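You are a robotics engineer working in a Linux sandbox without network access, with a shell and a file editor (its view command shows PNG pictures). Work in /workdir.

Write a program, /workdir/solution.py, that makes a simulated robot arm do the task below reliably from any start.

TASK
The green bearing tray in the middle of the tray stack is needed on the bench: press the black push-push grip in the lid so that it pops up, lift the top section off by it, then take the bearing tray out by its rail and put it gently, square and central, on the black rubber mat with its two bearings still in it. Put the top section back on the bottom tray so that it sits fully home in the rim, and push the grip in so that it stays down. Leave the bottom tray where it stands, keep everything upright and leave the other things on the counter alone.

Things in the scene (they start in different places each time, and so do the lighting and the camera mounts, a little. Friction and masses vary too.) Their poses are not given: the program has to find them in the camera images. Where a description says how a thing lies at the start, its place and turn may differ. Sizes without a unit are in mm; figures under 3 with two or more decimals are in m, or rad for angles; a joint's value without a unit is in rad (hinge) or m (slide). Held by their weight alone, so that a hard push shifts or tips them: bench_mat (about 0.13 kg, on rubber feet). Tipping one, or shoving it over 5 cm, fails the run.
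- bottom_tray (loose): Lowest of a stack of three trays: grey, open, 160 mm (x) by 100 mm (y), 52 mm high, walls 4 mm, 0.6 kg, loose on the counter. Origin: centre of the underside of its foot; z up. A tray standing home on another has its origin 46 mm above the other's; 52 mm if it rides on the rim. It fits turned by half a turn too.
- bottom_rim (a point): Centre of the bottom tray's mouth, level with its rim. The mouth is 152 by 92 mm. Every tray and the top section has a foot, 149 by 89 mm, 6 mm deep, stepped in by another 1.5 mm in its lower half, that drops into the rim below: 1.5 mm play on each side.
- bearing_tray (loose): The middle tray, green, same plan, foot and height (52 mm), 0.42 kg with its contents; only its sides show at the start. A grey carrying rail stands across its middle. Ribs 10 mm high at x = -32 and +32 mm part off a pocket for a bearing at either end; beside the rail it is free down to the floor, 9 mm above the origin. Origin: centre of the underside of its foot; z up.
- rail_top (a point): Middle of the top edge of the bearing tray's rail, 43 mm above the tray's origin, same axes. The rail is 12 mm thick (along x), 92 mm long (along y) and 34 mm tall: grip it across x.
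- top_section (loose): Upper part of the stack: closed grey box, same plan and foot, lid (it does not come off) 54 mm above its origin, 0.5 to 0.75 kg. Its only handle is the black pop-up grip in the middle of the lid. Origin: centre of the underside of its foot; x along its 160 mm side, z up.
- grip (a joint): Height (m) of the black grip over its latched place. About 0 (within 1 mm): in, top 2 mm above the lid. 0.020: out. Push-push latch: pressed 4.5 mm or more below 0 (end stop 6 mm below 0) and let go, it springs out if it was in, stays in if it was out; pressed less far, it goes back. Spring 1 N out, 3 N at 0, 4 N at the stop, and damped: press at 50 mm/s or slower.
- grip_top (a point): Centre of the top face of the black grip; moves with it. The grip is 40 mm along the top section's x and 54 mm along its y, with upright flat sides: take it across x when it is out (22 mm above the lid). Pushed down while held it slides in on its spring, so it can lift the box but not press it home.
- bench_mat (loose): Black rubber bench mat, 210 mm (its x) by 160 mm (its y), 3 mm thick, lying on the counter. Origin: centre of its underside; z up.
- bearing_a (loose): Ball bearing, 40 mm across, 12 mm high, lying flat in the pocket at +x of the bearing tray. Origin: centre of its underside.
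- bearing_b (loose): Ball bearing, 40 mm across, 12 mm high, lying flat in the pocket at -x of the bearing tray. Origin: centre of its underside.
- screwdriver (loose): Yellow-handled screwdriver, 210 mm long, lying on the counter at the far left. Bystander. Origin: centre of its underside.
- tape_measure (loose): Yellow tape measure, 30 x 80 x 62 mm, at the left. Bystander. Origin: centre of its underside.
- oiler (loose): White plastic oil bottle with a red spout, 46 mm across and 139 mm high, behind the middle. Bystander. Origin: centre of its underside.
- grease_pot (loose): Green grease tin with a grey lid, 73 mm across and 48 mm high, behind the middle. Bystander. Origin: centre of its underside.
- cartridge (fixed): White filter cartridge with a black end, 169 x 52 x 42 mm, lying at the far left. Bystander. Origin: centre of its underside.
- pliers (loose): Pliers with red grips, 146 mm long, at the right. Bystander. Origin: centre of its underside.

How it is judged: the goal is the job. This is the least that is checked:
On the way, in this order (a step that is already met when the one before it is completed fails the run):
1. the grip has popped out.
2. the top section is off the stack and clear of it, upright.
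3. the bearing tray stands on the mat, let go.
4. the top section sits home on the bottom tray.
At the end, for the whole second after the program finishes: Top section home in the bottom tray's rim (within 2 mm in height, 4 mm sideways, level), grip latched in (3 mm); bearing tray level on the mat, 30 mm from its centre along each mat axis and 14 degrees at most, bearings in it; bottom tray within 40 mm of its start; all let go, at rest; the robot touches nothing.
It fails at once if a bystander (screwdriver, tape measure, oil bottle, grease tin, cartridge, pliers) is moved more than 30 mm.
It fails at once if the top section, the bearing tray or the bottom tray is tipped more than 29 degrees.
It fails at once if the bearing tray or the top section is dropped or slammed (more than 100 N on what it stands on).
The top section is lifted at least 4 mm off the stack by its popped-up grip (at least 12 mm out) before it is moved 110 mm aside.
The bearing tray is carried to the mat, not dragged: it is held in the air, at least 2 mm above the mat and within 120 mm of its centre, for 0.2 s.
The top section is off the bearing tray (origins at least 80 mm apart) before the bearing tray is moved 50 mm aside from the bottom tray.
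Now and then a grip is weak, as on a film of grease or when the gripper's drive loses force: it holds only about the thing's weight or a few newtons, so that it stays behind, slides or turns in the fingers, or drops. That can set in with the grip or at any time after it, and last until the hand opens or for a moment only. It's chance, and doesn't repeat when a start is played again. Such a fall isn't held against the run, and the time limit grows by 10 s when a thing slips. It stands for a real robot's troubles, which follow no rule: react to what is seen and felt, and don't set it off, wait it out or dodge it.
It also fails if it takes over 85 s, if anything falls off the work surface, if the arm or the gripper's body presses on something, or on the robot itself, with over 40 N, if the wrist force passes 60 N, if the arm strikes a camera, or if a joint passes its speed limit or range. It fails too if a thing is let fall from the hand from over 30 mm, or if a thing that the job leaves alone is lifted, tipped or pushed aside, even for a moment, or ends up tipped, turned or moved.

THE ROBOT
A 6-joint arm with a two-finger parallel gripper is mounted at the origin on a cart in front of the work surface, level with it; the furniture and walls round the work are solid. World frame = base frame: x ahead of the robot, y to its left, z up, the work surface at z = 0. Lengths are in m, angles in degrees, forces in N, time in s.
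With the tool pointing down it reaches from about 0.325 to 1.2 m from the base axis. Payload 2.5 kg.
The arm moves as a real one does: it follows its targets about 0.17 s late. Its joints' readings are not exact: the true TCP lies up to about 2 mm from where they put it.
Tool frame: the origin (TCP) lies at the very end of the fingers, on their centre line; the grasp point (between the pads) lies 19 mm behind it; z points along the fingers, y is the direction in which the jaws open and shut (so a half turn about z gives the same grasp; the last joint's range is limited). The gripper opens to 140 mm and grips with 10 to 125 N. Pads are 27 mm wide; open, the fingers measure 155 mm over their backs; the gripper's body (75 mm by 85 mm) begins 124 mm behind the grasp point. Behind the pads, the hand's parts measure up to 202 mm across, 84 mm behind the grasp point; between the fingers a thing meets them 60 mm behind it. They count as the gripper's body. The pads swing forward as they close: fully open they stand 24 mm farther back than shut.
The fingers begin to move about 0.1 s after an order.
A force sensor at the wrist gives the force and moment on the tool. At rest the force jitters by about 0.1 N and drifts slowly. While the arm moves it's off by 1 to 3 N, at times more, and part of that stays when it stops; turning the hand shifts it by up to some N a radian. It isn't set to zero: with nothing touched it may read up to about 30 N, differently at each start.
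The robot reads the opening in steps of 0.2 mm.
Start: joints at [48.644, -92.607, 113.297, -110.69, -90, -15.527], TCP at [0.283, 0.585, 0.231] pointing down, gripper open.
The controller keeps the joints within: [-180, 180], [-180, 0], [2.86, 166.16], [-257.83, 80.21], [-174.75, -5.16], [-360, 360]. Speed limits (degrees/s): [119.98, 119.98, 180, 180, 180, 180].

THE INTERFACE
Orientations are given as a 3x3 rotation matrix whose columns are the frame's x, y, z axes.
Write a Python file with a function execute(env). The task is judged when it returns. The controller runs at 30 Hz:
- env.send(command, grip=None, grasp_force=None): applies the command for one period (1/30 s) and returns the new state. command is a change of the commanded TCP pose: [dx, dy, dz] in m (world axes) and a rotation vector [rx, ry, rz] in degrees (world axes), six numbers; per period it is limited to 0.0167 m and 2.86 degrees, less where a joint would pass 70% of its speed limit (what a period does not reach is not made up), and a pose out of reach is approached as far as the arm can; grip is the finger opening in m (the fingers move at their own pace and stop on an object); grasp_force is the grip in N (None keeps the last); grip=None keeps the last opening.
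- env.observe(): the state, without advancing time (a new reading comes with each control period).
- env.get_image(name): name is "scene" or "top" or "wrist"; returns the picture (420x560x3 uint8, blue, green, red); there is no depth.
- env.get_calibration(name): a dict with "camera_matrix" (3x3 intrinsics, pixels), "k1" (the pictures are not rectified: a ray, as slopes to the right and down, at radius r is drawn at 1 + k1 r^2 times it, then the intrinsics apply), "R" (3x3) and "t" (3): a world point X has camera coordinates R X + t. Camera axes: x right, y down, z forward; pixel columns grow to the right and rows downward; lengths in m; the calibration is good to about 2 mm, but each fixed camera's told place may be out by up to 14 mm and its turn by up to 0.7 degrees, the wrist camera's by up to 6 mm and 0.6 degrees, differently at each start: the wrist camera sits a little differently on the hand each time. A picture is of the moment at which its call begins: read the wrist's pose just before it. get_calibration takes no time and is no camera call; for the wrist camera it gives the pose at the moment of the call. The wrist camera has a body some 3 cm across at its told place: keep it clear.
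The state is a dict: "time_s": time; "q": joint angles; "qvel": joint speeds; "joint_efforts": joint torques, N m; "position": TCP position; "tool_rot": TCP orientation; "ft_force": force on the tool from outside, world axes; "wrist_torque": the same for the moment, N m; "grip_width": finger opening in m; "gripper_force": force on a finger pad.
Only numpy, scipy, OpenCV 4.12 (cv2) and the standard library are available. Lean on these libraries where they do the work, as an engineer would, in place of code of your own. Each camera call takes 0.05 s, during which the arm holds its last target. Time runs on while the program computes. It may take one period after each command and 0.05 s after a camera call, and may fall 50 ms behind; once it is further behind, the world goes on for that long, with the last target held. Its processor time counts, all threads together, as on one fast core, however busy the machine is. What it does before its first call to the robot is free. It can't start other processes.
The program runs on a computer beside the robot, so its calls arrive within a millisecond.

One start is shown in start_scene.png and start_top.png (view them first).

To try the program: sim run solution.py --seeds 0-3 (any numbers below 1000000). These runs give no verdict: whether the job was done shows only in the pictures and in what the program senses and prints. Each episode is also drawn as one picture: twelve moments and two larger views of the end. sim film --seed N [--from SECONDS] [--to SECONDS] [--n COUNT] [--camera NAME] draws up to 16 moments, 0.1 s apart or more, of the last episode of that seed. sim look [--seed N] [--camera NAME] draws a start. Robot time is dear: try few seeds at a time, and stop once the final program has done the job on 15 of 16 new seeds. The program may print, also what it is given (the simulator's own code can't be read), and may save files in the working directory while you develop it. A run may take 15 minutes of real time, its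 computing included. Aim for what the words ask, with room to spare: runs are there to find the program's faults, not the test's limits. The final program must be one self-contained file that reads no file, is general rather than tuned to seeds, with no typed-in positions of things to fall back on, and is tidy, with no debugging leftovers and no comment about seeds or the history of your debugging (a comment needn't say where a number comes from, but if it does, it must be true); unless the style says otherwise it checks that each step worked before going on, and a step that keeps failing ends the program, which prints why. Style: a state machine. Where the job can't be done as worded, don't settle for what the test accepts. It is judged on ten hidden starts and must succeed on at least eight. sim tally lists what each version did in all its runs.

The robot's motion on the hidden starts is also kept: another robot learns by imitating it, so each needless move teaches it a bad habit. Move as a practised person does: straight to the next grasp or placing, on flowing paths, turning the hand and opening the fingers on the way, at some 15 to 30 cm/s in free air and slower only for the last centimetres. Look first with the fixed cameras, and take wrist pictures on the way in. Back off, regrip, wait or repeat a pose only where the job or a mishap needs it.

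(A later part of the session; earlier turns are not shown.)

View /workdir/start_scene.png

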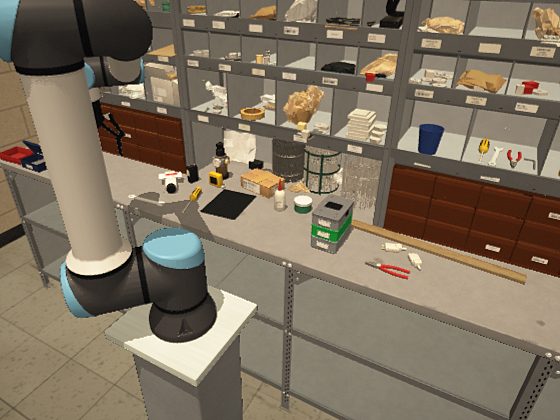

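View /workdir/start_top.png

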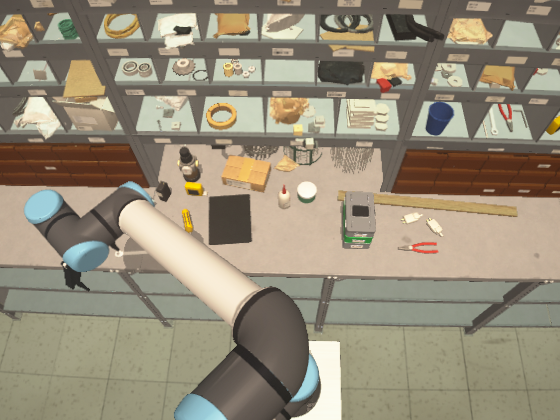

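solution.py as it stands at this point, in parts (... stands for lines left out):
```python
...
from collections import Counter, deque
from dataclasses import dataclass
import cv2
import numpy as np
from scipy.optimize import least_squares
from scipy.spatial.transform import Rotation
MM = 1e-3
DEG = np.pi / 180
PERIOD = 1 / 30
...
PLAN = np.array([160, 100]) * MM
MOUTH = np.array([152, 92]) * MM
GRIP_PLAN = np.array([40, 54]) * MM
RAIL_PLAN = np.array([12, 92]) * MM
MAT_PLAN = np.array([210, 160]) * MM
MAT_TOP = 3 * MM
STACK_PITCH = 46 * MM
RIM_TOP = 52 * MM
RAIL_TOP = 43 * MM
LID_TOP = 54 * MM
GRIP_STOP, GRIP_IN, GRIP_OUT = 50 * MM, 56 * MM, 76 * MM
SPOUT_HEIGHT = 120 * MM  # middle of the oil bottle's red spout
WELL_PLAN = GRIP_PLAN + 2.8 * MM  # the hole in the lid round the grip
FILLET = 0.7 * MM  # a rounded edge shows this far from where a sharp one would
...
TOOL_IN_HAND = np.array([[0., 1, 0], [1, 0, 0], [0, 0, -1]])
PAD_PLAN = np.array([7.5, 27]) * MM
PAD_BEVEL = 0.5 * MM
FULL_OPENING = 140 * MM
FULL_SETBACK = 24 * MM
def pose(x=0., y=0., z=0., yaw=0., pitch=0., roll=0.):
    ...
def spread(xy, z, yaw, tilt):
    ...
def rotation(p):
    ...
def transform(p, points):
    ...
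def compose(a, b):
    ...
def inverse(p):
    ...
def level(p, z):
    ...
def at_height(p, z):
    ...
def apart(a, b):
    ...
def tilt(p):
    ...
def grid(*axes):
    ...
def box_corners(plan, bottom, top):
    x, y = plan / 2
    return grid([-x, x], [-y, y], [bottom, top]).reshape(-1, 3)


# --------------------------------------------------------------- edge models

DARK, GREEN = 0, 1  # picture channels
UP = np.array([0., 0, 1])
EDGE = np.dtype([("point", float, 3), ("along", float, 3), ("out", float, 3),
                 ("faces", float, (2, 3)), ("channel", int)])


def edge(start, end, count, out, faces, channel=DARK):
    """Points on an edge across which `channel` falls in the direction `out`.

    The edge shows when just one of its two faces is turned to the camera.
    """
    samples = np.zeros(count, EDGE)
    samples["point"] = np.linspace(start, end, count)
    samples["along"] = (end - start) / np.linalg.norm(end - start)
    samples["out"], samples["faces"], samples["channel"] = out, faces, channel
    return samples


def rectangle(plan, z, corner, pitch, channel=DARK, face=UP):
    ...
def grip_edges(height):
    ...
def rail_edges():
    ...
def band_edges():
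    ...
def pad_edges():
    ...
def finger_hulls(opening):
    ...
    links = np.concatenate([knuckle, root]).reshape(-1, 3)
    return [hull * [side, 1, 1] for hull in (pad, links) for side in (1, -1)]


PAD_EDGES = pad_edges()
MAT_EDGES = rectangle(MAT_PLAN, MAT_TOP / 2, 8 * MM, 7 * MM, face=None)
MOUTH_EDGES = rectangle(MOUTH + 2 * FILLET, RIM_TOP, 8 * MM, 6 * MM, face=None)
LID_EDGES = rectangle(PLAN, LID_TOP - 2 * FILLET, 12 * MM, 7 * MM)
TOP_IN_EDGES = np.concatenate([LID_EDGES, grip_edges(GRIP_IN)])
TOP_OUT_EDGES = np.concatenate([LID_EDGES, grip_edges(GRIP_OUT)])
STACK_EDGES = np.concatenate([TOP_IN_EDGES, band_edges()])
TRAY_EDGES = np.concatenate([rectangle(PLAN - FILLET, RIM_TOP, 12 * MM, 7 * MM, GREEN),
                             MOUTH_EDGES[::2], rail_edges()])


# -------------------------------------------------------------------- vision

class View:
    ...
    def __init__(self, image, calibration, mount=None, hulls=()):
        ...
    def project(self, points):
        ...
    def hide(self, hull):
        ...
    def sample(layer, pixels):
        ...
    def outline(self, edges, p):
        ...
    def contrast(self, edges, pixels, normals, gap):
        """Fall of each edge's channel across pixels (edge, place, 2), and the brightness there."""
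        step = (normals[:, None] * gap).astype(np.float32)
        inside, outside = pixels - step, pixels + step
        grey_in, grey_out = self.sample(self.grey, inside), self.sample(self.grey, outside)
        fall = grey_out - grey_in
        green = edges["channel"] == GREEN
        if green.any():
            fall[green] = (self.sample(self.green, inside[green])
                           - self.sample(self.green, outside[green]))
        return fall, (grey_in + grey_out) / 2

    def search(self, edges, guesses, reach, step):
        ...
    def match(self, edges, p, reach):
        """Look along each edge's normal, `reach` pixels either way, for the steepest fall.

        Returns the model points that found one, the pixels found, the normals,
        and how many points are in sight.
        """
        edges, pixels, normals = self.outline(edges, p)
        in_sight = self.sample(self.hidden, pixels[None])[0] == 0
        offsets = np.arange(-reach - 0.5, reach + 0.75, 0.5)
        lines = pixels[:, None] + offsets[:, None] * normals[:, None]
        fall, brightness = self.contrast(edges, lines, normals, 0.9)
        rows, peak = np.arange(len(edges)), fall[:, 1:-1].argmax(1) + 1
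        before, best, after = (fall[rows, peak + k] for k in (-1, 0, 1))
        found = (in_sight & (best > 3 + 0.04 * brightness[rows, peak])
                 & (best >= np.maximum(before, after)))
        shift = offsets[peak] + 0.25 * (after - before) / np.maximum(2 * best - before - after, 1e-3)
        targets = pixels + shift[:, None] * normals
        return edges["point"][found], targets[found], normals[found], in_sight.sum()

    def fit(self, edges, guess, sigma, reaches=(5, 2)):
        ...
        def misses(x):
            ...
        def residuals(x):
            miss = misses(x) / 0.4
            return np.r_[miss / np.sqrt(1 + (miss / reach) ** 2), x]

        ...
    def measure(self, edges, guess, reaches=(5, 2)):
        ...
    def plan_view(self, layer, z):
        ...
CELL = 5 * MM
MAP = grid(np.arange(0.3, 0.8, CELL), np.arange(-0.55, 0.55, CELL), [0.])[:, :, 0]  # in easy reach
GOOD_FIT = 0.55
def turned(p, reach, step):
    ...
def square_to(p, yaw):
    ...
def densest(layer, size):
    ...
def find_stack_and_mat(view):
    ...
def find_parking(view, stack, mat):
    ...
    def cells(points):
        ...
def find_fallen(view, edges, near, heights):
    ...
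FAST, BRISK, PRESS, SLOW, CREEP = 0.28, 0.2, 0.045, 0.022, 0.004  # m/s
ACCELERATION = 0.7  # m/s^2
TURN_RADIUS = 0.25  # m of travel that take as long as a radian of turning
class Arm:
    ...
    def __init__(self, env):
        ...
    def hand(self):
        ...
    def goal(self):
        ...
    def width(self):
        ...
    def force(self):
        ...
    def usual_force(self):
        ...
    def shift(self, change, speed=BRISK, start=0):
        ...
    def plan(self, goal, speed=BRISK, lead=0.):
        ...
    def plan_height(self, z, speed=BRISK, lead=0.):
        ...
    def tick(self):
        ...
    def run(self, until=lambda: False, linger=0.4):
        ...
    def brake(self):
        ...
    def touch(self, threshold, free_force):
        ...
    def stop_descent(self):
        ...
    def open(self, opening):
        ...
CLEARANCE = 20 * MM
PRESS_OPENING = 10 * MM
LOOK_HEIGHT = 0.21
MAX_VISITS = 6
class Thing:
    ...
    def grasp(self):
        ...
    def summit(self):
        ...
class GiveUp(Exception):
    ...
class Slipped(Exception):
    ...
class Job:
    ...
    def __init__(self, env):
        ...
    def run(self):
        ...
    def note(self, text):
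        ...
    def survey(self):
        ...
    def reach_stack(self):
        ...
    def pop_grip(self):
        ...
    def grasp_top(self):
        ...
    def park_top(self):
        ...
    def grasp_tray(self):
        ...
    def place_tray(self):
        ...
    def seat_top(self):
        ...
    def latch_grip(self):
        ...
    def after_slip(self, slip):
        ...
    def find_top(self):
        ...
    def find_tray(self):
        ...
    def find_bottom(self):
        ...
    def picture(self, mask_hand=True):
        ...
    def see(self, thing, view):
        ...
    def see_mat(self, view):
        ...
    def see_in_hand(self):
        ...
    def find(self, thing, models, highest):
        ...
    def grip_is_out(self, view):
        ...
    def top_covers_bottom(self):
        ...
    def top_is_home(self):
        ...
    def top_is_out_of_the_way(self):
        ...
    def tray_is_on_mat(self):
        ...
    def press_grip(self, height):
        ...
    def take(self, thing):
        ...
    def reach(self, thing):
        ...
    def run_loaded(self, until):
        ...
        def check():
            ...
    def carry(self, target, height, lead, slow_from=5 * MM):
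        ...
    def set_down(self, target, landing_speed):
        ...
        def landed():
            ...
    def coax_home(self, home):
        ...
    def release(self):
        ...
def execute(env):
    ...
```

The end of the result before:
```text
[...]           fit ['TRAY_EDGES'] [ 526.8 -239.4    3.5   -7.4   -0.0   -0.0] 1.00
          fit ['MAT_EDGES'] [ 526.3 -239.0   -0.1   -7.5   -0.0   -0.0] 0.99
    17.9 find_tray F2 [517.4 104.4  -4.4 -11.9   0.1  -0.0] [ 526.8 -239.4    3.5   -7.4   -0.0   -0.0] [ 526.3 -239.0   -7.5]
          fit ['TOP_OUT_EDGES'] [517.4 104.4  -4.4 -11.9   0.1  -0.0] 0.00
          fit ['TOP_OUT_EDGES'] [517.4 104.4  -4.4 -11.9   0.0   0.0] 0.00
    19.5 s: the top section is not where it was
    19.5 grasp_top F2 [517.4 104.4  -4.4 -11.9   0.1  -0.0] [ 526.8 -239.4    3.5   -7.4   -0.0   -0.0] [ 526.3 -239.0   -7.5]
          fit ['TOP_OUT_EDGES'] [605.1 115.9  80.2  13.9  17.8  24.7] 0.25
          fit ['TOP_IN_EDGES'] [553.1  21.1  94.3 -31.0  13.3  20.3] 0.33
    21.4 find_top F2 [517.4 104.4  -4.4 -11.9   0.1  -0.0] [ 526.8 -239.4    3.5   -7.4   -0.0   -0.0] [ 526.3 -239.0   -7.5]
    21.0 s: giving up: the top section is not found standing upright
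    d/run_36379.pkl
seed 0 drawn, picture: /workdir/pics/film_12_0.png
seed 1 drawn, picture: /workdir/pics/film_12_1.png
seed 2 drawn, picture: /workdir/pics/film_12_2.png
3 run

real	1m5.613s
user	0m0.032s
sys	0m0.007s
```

```bash
cd /workdir; ls d; cat > lib.py <<'E'
from solution import *
import pickle,glob,time,sys
np.set_printoptions(suppress=True,precision=1,linewidth=200,floatmode='fixed')
U=np.array([1e3]*3+[1/DEG]*3)
def hand(s): return np.r_[s['position'],Rotation.from_matrix(s['tool_rot']@TOOL_IN_HAND).as_euler('ZYX')]
def views(f):
    L,I=pickle.load(open(f,'rb'));I=[k for k in I if k[2]['k1']<-.12]
    _,s,c,im=I[0];v=View(im,c);h=hand(s)
    p,_=v.search(PAD_EDGES,[h+pose(z=z*MM) for z in (-6,-3,0,3,6)],10*MM,1*MM)
    m=compose(inverse(h),v.fit(PAD_EDGES,p,spread(4,4,.5,.5),(5,2,2))[0]);out=[]
    for t,s,c,im in I:
        h=hand(s);out.append((t,s,View(im,c,compose(compose(h,m),inverse(h)),[transform(h,k) for k in finger_hulls(s['grip_width'])]),h))
    return out
def draw(v,E,p,k=2.2):
    im=cv2.resize((255*(v.image/255)**.7).astype('u1'),None,fx=k,fy=k,interpolation=cv2.INTER_CUBIC)
    for u in v.outline(E,p)[1]:
        if v.sample(v.hidden,u[None,None])[0,0]==0: cv2.circle(im,tuple(((u+.5)*k).astype(int)),1,(0,255,255),-1)
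    for u in v.match(E,p,3)[1]: cv2.circle(im,tuple(((u+.5)*k).astype(int)),1,(0,0,255),-1)
    return im
E
cat > t4.py <<'E'
from lib import *
R=[]
for f,p0 in (('28810',[584.6,149.1,91.1,-23.7,0,0]),('45415',[541.3,-192.1,91.1,9.8,0,0]),('36379',[565.1,243.7,91,-11.9,0,0])):
    V=views('d/run_%s.pkl'%f);p0=np.array(p0)/U
    R.append(np.hstack([draw(V[i][2],E,p)[300:880,260:1000] for i,E,p in((2,TOP_IN_EDGES,p0),(3,TOP_OUT_EDGES,p0),(4,TOP_OUT_EDGES,compose(V[4][3],pose(z=-.058))))]))
cv2.imwrite('W.png',np.vstack(R))
E
python3 t4.py
```

View /workdir/W.png

View /workdir/pics/film_12_2.png

```text
ex.pkl
run_28810.pkl
run_36379.pkl
run_45415.pkl
start_0_9689.pkl
start_1_760.pkl
start_2_1880.pkl
start_3_9503.pkl
start_4_3417.pkl
start_5_2594.pkl
start_6_5627.pkl
start_7_6039.pkl
```

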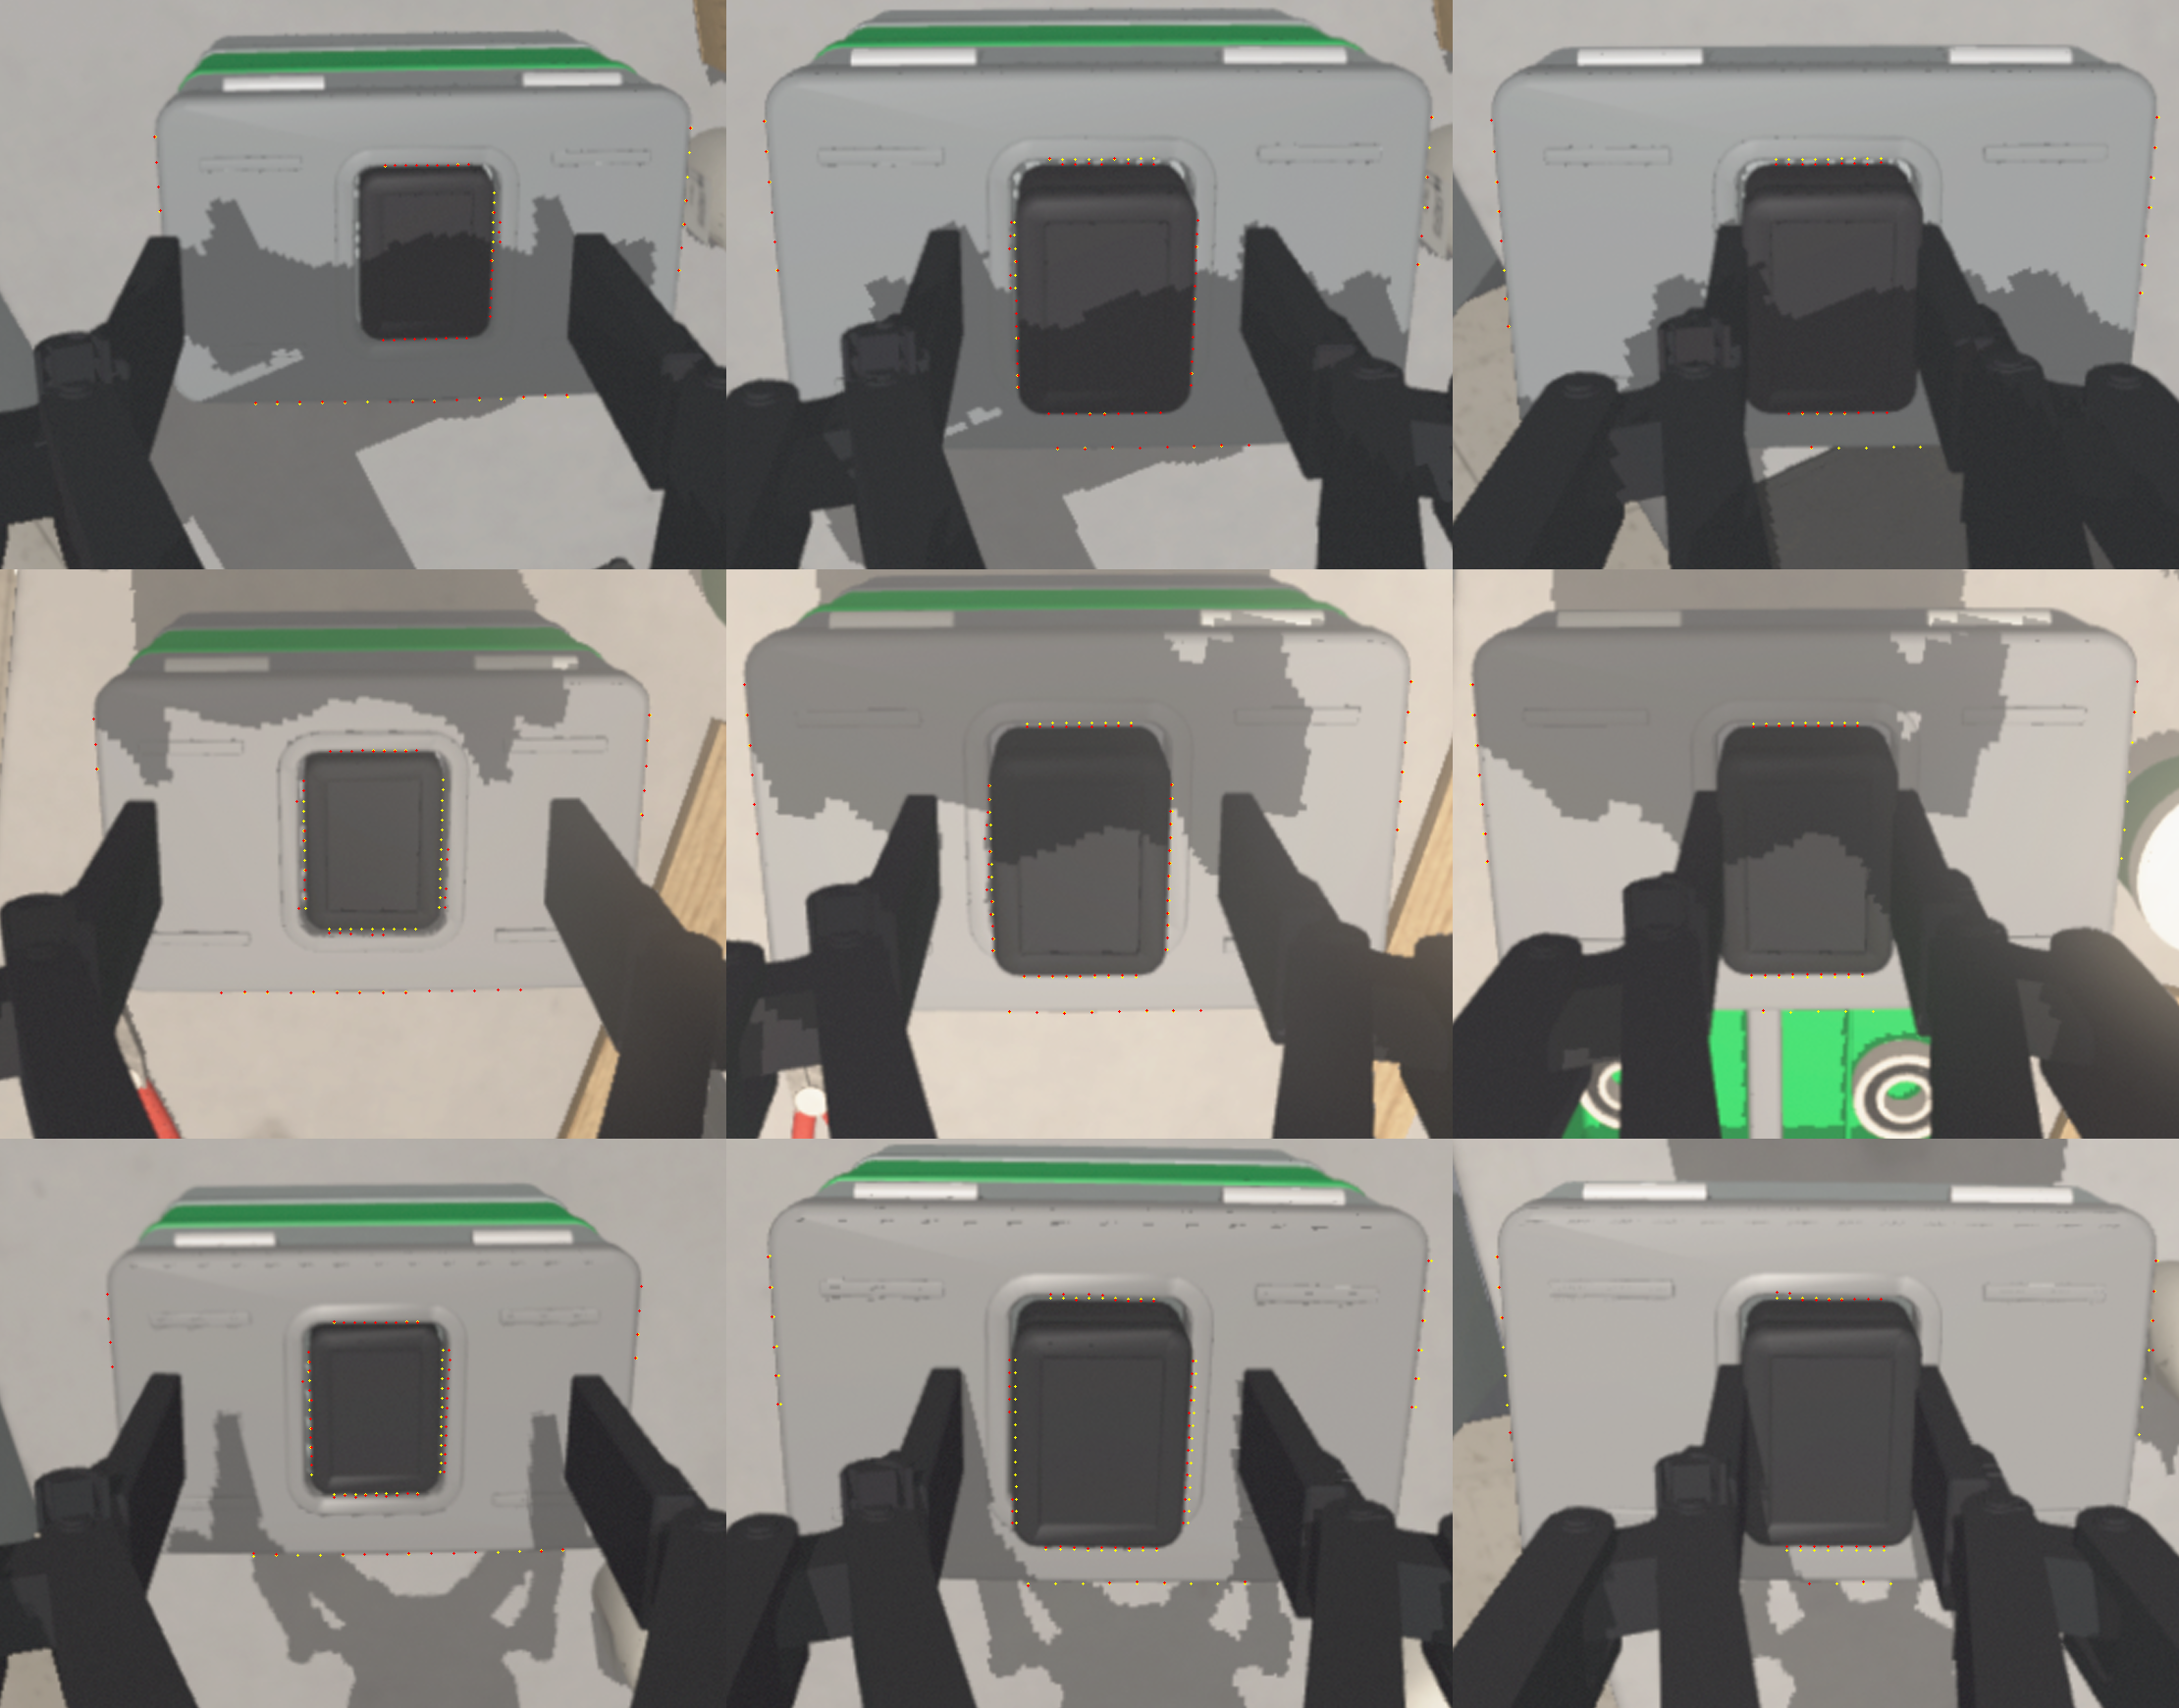

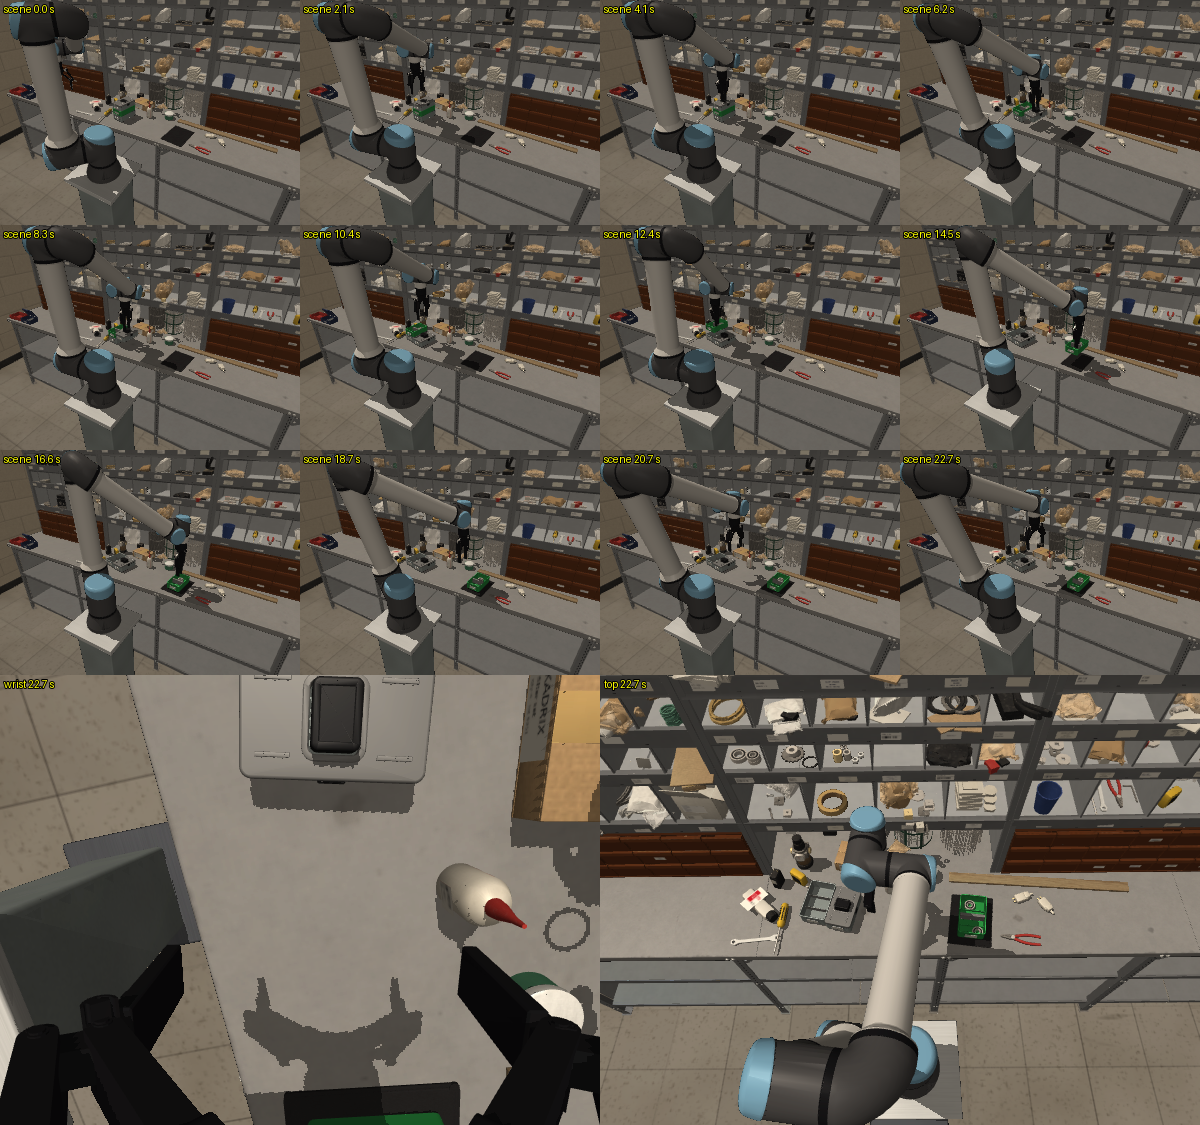

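```bash
cd /workdir; cat > ed.py <<'E'
def edit(*pairs):
    s=open('solution.py').read()
    for a,b in zip(pairs[::2],pairs[1::2]):
        assert s.count(a)==1,(s.count(a),a)
        s=s.replace(a,b)
    open('solution.py','w').write(s)
E
python3 - <<'E'
from ed import edit
edit("DARK, GREEN = 0, 1  # picture channels","DARK, GREEN, EITHER = range(3)  # inside an edge it is darker, greener, or darker or brighter",
'''Points on an edge across which `channel` falls in the direction `out`.''','''Points on an edge whose outside lies in the direction `out`.''',
'''        green = edges["channel"] == GREEN
''','''        green, either = edges["channel"] == GREEN, edges["channel"] == EITHER
        fall[either] = np.maximum(fall[either], -0.5 * fall[either])
''',
"LID_EDGES = rectangle(PLAN, LID_TOP - 2 * FILLET, 12 * MM, 7 * MM)",
"""BOX_EDGES = np.concatenate([rectangle(PLAN, LID_TOP - 2 * FILLET, 10 * MM, 3 * MM, EITHER),
                            rectangle(PLAN - 2 * DRAFT, FOOT, 14 * MM, 6 * MM, EITHER, face=-UP)])""",
"[LID_EDGES, grip_edges(GRIP_IN)]","[BOX_EDGES, grip_edges(GRIP_IN)]","[LID_EDGES, grip_edges(GRIP_OUT)]","[BOX_EDGES, grip_edges(GRIP_OUT)]",
"np.concatenate([TOP_IN_EDGES, band_edges()])","np.concatenate([BOX_EDGES[::3], grip_edges(GRIP_IN), band_edges()])",
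"RIM_TOP = 52","FOOT = 6 * MM\nDRAFT = 1.5 * MM  # the walls lean in by this much towards the foot\nRIM_TOP = 52",
"""        rows, peak = np.arange(len(edges)), fall[:, 1:-1].argmax(1) + 1
""","""        # Weighing by darkness prefers a black thing's edge to the edge of its shadow.
        rough = (fall / brightness ** 1.5).argmax(1)
        nearby = np.abs(np.arange(len(offsets)) - rough[:, None]) <= 1
        rows, peak = np.arange(len(edges)), np.where(nearby, fall, -np.inf)[:, 1:-1].argmax(1) + 1
""",
"""        found = (in_sight & (best > 3 + 0.04 * brightness[rows, peak])
                 & (best >= np.maximum(before, after)))
        shift = offsets[peak] + 0.25 * (after - before) / np.maximum(2 * best - before - after, 1e-3)
""","""        found = in_sight & (best > 3 + 0.03 * brightness[rows, peak])
        bend = np.maximum(2 * best - before - after, 1e-3)
        shift = offsets[peak] + np.clip(0.25 * (after - before) / bend, -0.3, 0.3)
""",
"miss = misses(x) / 0.4\n            return np.r_[miss / np.sqrt(1 + (miss / reach) ** 2), x]","miss = misses(x) / 0.4\n            return np.r_[miss / (1 + (miss / reach) ** 2) ** 0.35, x]")
E
cat > t5.py <<'E'
from lib import *
for f,p0 in (('28810',[584.6,149.1,91.1,-23.7,0,0]),('45415',[541.3,-192.1,91.1,9.8,0,0]),('36379',[565.1,243.7,91,-11.9,0,0])):
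    V=views('d/run_%s.pkl'%f);p0=np.array(p0)/U
    for i,E,p in((1,TOP_IN_EDGES,p0),(2,TOP_IN_EDGES,p0),(3,TOP_OUT_EDGES,p0),(4,TOP_OUT_EDGES,compose(V[4][3],pose(z=-.058)))):
        v=V[i][2];a,q=v.fit(E,p,spread(5,5,3,3));b,r=v.measure(E,p)
        pt,tg,n,_=v.match(E,p,3);m=-((v.project(transform(p,pt))-tg)*n).sum(1)
        print(i,(a-p)*U,'%.2f'%q,((b-p)*U)[:4],'%.2f'%r,{round(z*1e3,1):round(float(np.median(m[pt[:,2]==z])),1) for z in np.unique(pt[:,2]).tolist()})
V=views('d/ex.pkl');p0=np.array([584.6,149.1,91.1,-23.7,0,0])/U
for i in list(range(4,25))+[53,54,55,56,57]:
    v=V[i][2];p=p0 if i<19 else compose(V[i][3],pose(y=.0028,z=-.06));E=TOP_IN_EDGES if i<15 else TOP_OUT_EDGES
    a,q=v.fit(E,p,spread(5,5,3,3));b,r=v.measure(E,p);print(i,(a-p)*U,'%.2f'%q,((b-p)*U)[:4],'%.2f'%r)
E
python3 t5.py
```

```text
1 [ 0.2  1.8  0.7 -0.1  0.7  1.2] 0.89 [0.5 1.1 0.7 0.1] 0.86 {6.0: 1.8, 52.6: -0.7, 54.0: -0.1, 55.3: -0.3}
2 [ 0.1  1.7  0.9 -0.3  0.7  1.2] 0.97 [ 0.3  0.9  0.8 -0.1] 0.96 {6.0: 1.7, 52.6: -0.3, 54.0: 0.2, 55.3: -0.0}
3 [ 0.5  0.8 -0.2  0.0 -0.1  1.8] 0.84 [ 0.1  0.2  0.1 -0.0] 0.78 {6.0: 1.3, 52.6: -0.1, 54.0: -2.3, 75.3: -0.1}
4 [ 0.1  0.1 -1.5  0.0 -0.4  1.2] 0.98 [-0.2 -0.1 -0.8  0.0] 0.87 {6.0: 0.1, 52.6: -0.7, 54.0: -2.3, 75.3: -0.3}
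1 [ 2.5  3.3  4.6  1.4 -2.8  0.7] 0.82 [2.5 3.3 4.6 1.4] 0.82 {6.0: 0.6, 52.6: 0.5, 54.0: -0.5, 55.3: 1.5}
2 [ 0.3 -0.1 -0.0  0.0 -0.1  0.0] 0.71 [ 0.2 -0.1  0.0 -0.0] 0.70 {6.0: -3.0, 52.6: 0.1, 54.0: -0.1, 55.3: 1.6}
3 [ 0.0  0.1 -0.6  0.0 -0.2  0.8] 0.83 [-0.2 -0.1 -0.4 -0.1] 0.84 {6.0: 0.3, 52.6: -0.3, 54.0: -1.5, 75.3: -0.4}
4 [-0.4  0.4 -1.5 -0.3  0.6  1.2] 0.98 [-0.0  0.1 -1.1 -0.0] 0.88 {6.0: 0.5, 52.6: -0.9, 54.0: -1.2, 75.3: -1.2}
1 [-0.5  2.1  0.6 -0.6  1.9  1.6] 0.89 [0.7 0.7 0.1 0.2] 0.78 {6.0: 1.8, 52.6: -0.7, 54.0: -0.2, 55.3: 0.8}
2 [ 0.5  1.9  1.9 -0.4  0.2  1.3] 0.78 [ 0.5  1.5  2.3 -0.4] 0.73 {6.0: 1.9, 52.6: -0.1, 54.0: 0.0, 55.3: 0.6}
3 [-0.3  1.9 -0.5 -0.3 -0.2  1.8] 0.92 [-0.7  1.5  0.2 -0.4] 0.86 {6.0: 2.6, 52.6: -0.8, 54.0: -0.9, 75.3: -0.9}
4 [ 0.2  0.5 -2.0 -0.5 -0.7  1.1] 0.79 [-0.2  0.2 -1.5 -0.6] 0.71 {6.0: -0.1, 52.6: -0.9, 54.0: -0.6, 75.3: -1.7}
4 [-0.1  2.8  1.4 -0.3  0.8  1.3] 0.94 [ 0.2  2.3  2.0 -0.0] 0.89
5 [ 0.3  1.5  0.3 -0.2  0.4  1.3] 0.82 [ 0.3  0.6  0.2 -0.1] 0.94
6 [ 0.5  1.5  0.3 -0.1 -0.0  1.5] 0.81 [ 0.2  0.6  0.3 -0.1] 0.92
7 [-1.4  1.8  1.5 -0.0  1.1  1.6] 0.87 [-0.7  0.0 -0.2 -0.0] 0.84
8 [-2.4 -2.3  1.0  0.2  0.8 -2.5] 0.92 [-2.4 -2.3  1.0  0.2] 0.92
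9 [ 1.0  0.4  0.3  0.1 -0.2  0.7] 0.85 [ 0.6 -0.1 -0.0  0.1] 0.81
10 [ 0.2  1.4  0.1 -0.1  0.5  1.4] 0.91 [ 0.1  0.4 -0.0  0.0] 0.89
11 [ 0.3  1.4  0.4 -0.1  0.3  1.3] 0.94 [0.1 0.5 0.2 0.1] 0.94
12 [-1.9 -3.2 -0.2  0.3  0.7 -3.4] 0.88 [-1.9 -3.2 -0.2  0.3] 0.88
13 [ 0.1  0.9 -0.2 -0.0  0.5  1.0] 0.95 [ 0.2  0.4 -0.2  0.0] 0.92
14 [ 0.1  0.8 -0.2 -0.1  0.3  0.9] 0.92 [ 0.1  0.4 -0.2 -0.1] 0.88
15 [ 1.0  1.3 -0.1 -0.1  0.1  2.4] 0.96 [ 0.8  0.7 -0.1  0.0] 0.90
16 [ 0.9  1.2 -0.4 -0.1  0.1  2.3] 0.89 [ 0.6  0.5  0.3 -0.0] 0.92
17 [ 0.6  0.5 -0.4 -0.1  0.0  1.7] 0.81 [ 0.5  0.1  0.0 -0.1] 0.80
18 [ 0.5  0.8  0.3 -0.3  1.8  1.5] 0.85 [ 1.0 -0.0  0.0 -0.1] 0.75
19 [ 2.6  0.5 -1.2 -0.3 -5.8  2.4] 0.74 [ 2.6  0.5 -1.2 -0.3] 0.74
20 [ 0.1  0.0 -1.4  0.2 -0.6  1.1] 0.80 [-0.2 -0.1 -1.0  0.1] 0.82
21 [ 0.1  0.2 -1.3  0.1 -0.3  1.3] 0.84 [-0.1  0.0 -0.9  0.1] 0.84
22 [ 0.4 -0.1 -1.7  0.3 -1.1  1.2] 0.84 [-0.3 -0.1 -1.1 -0.0] 0.83
23 [-0.2  0.1 -1.4  0.3  0.2  1.1] 0.84 [-0.2 -0.2 -1.1  0.2] 0.88
24 [-0.1  0.3  3.1  0.1  0.2  0.3] 0.87 [-0.1  0.1  3.2  0.1] 0.84
53 [ 0.3 -0.1 -1.6  0.4 -0.7  1.2] 0.87 [-0.1 -0.2 -1.1  0.3] 0.83
54 [-0.0  0.2 -1.3  0.2 -0.1  1.1] 0.83 [-0.1 -0.1 -1.0  0.2] 0.83
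55 [ 0.4  0.2 -1.5 -0.3 -1.0  1.2] 0.95 [-0.1  0.1 -0.8 -0.1] 0.87
56 [ 0.0  0.6 -1.1 -0.3  0.1  1.5] 0.85 [-0.0  0.2 -0.7 -0.2] 0.84
57 [-0.0  0.7 -1.2 -0.0  0.3  1.5] 0.80 [-0.0  0.1 -0.8  0.3] 0.88
```

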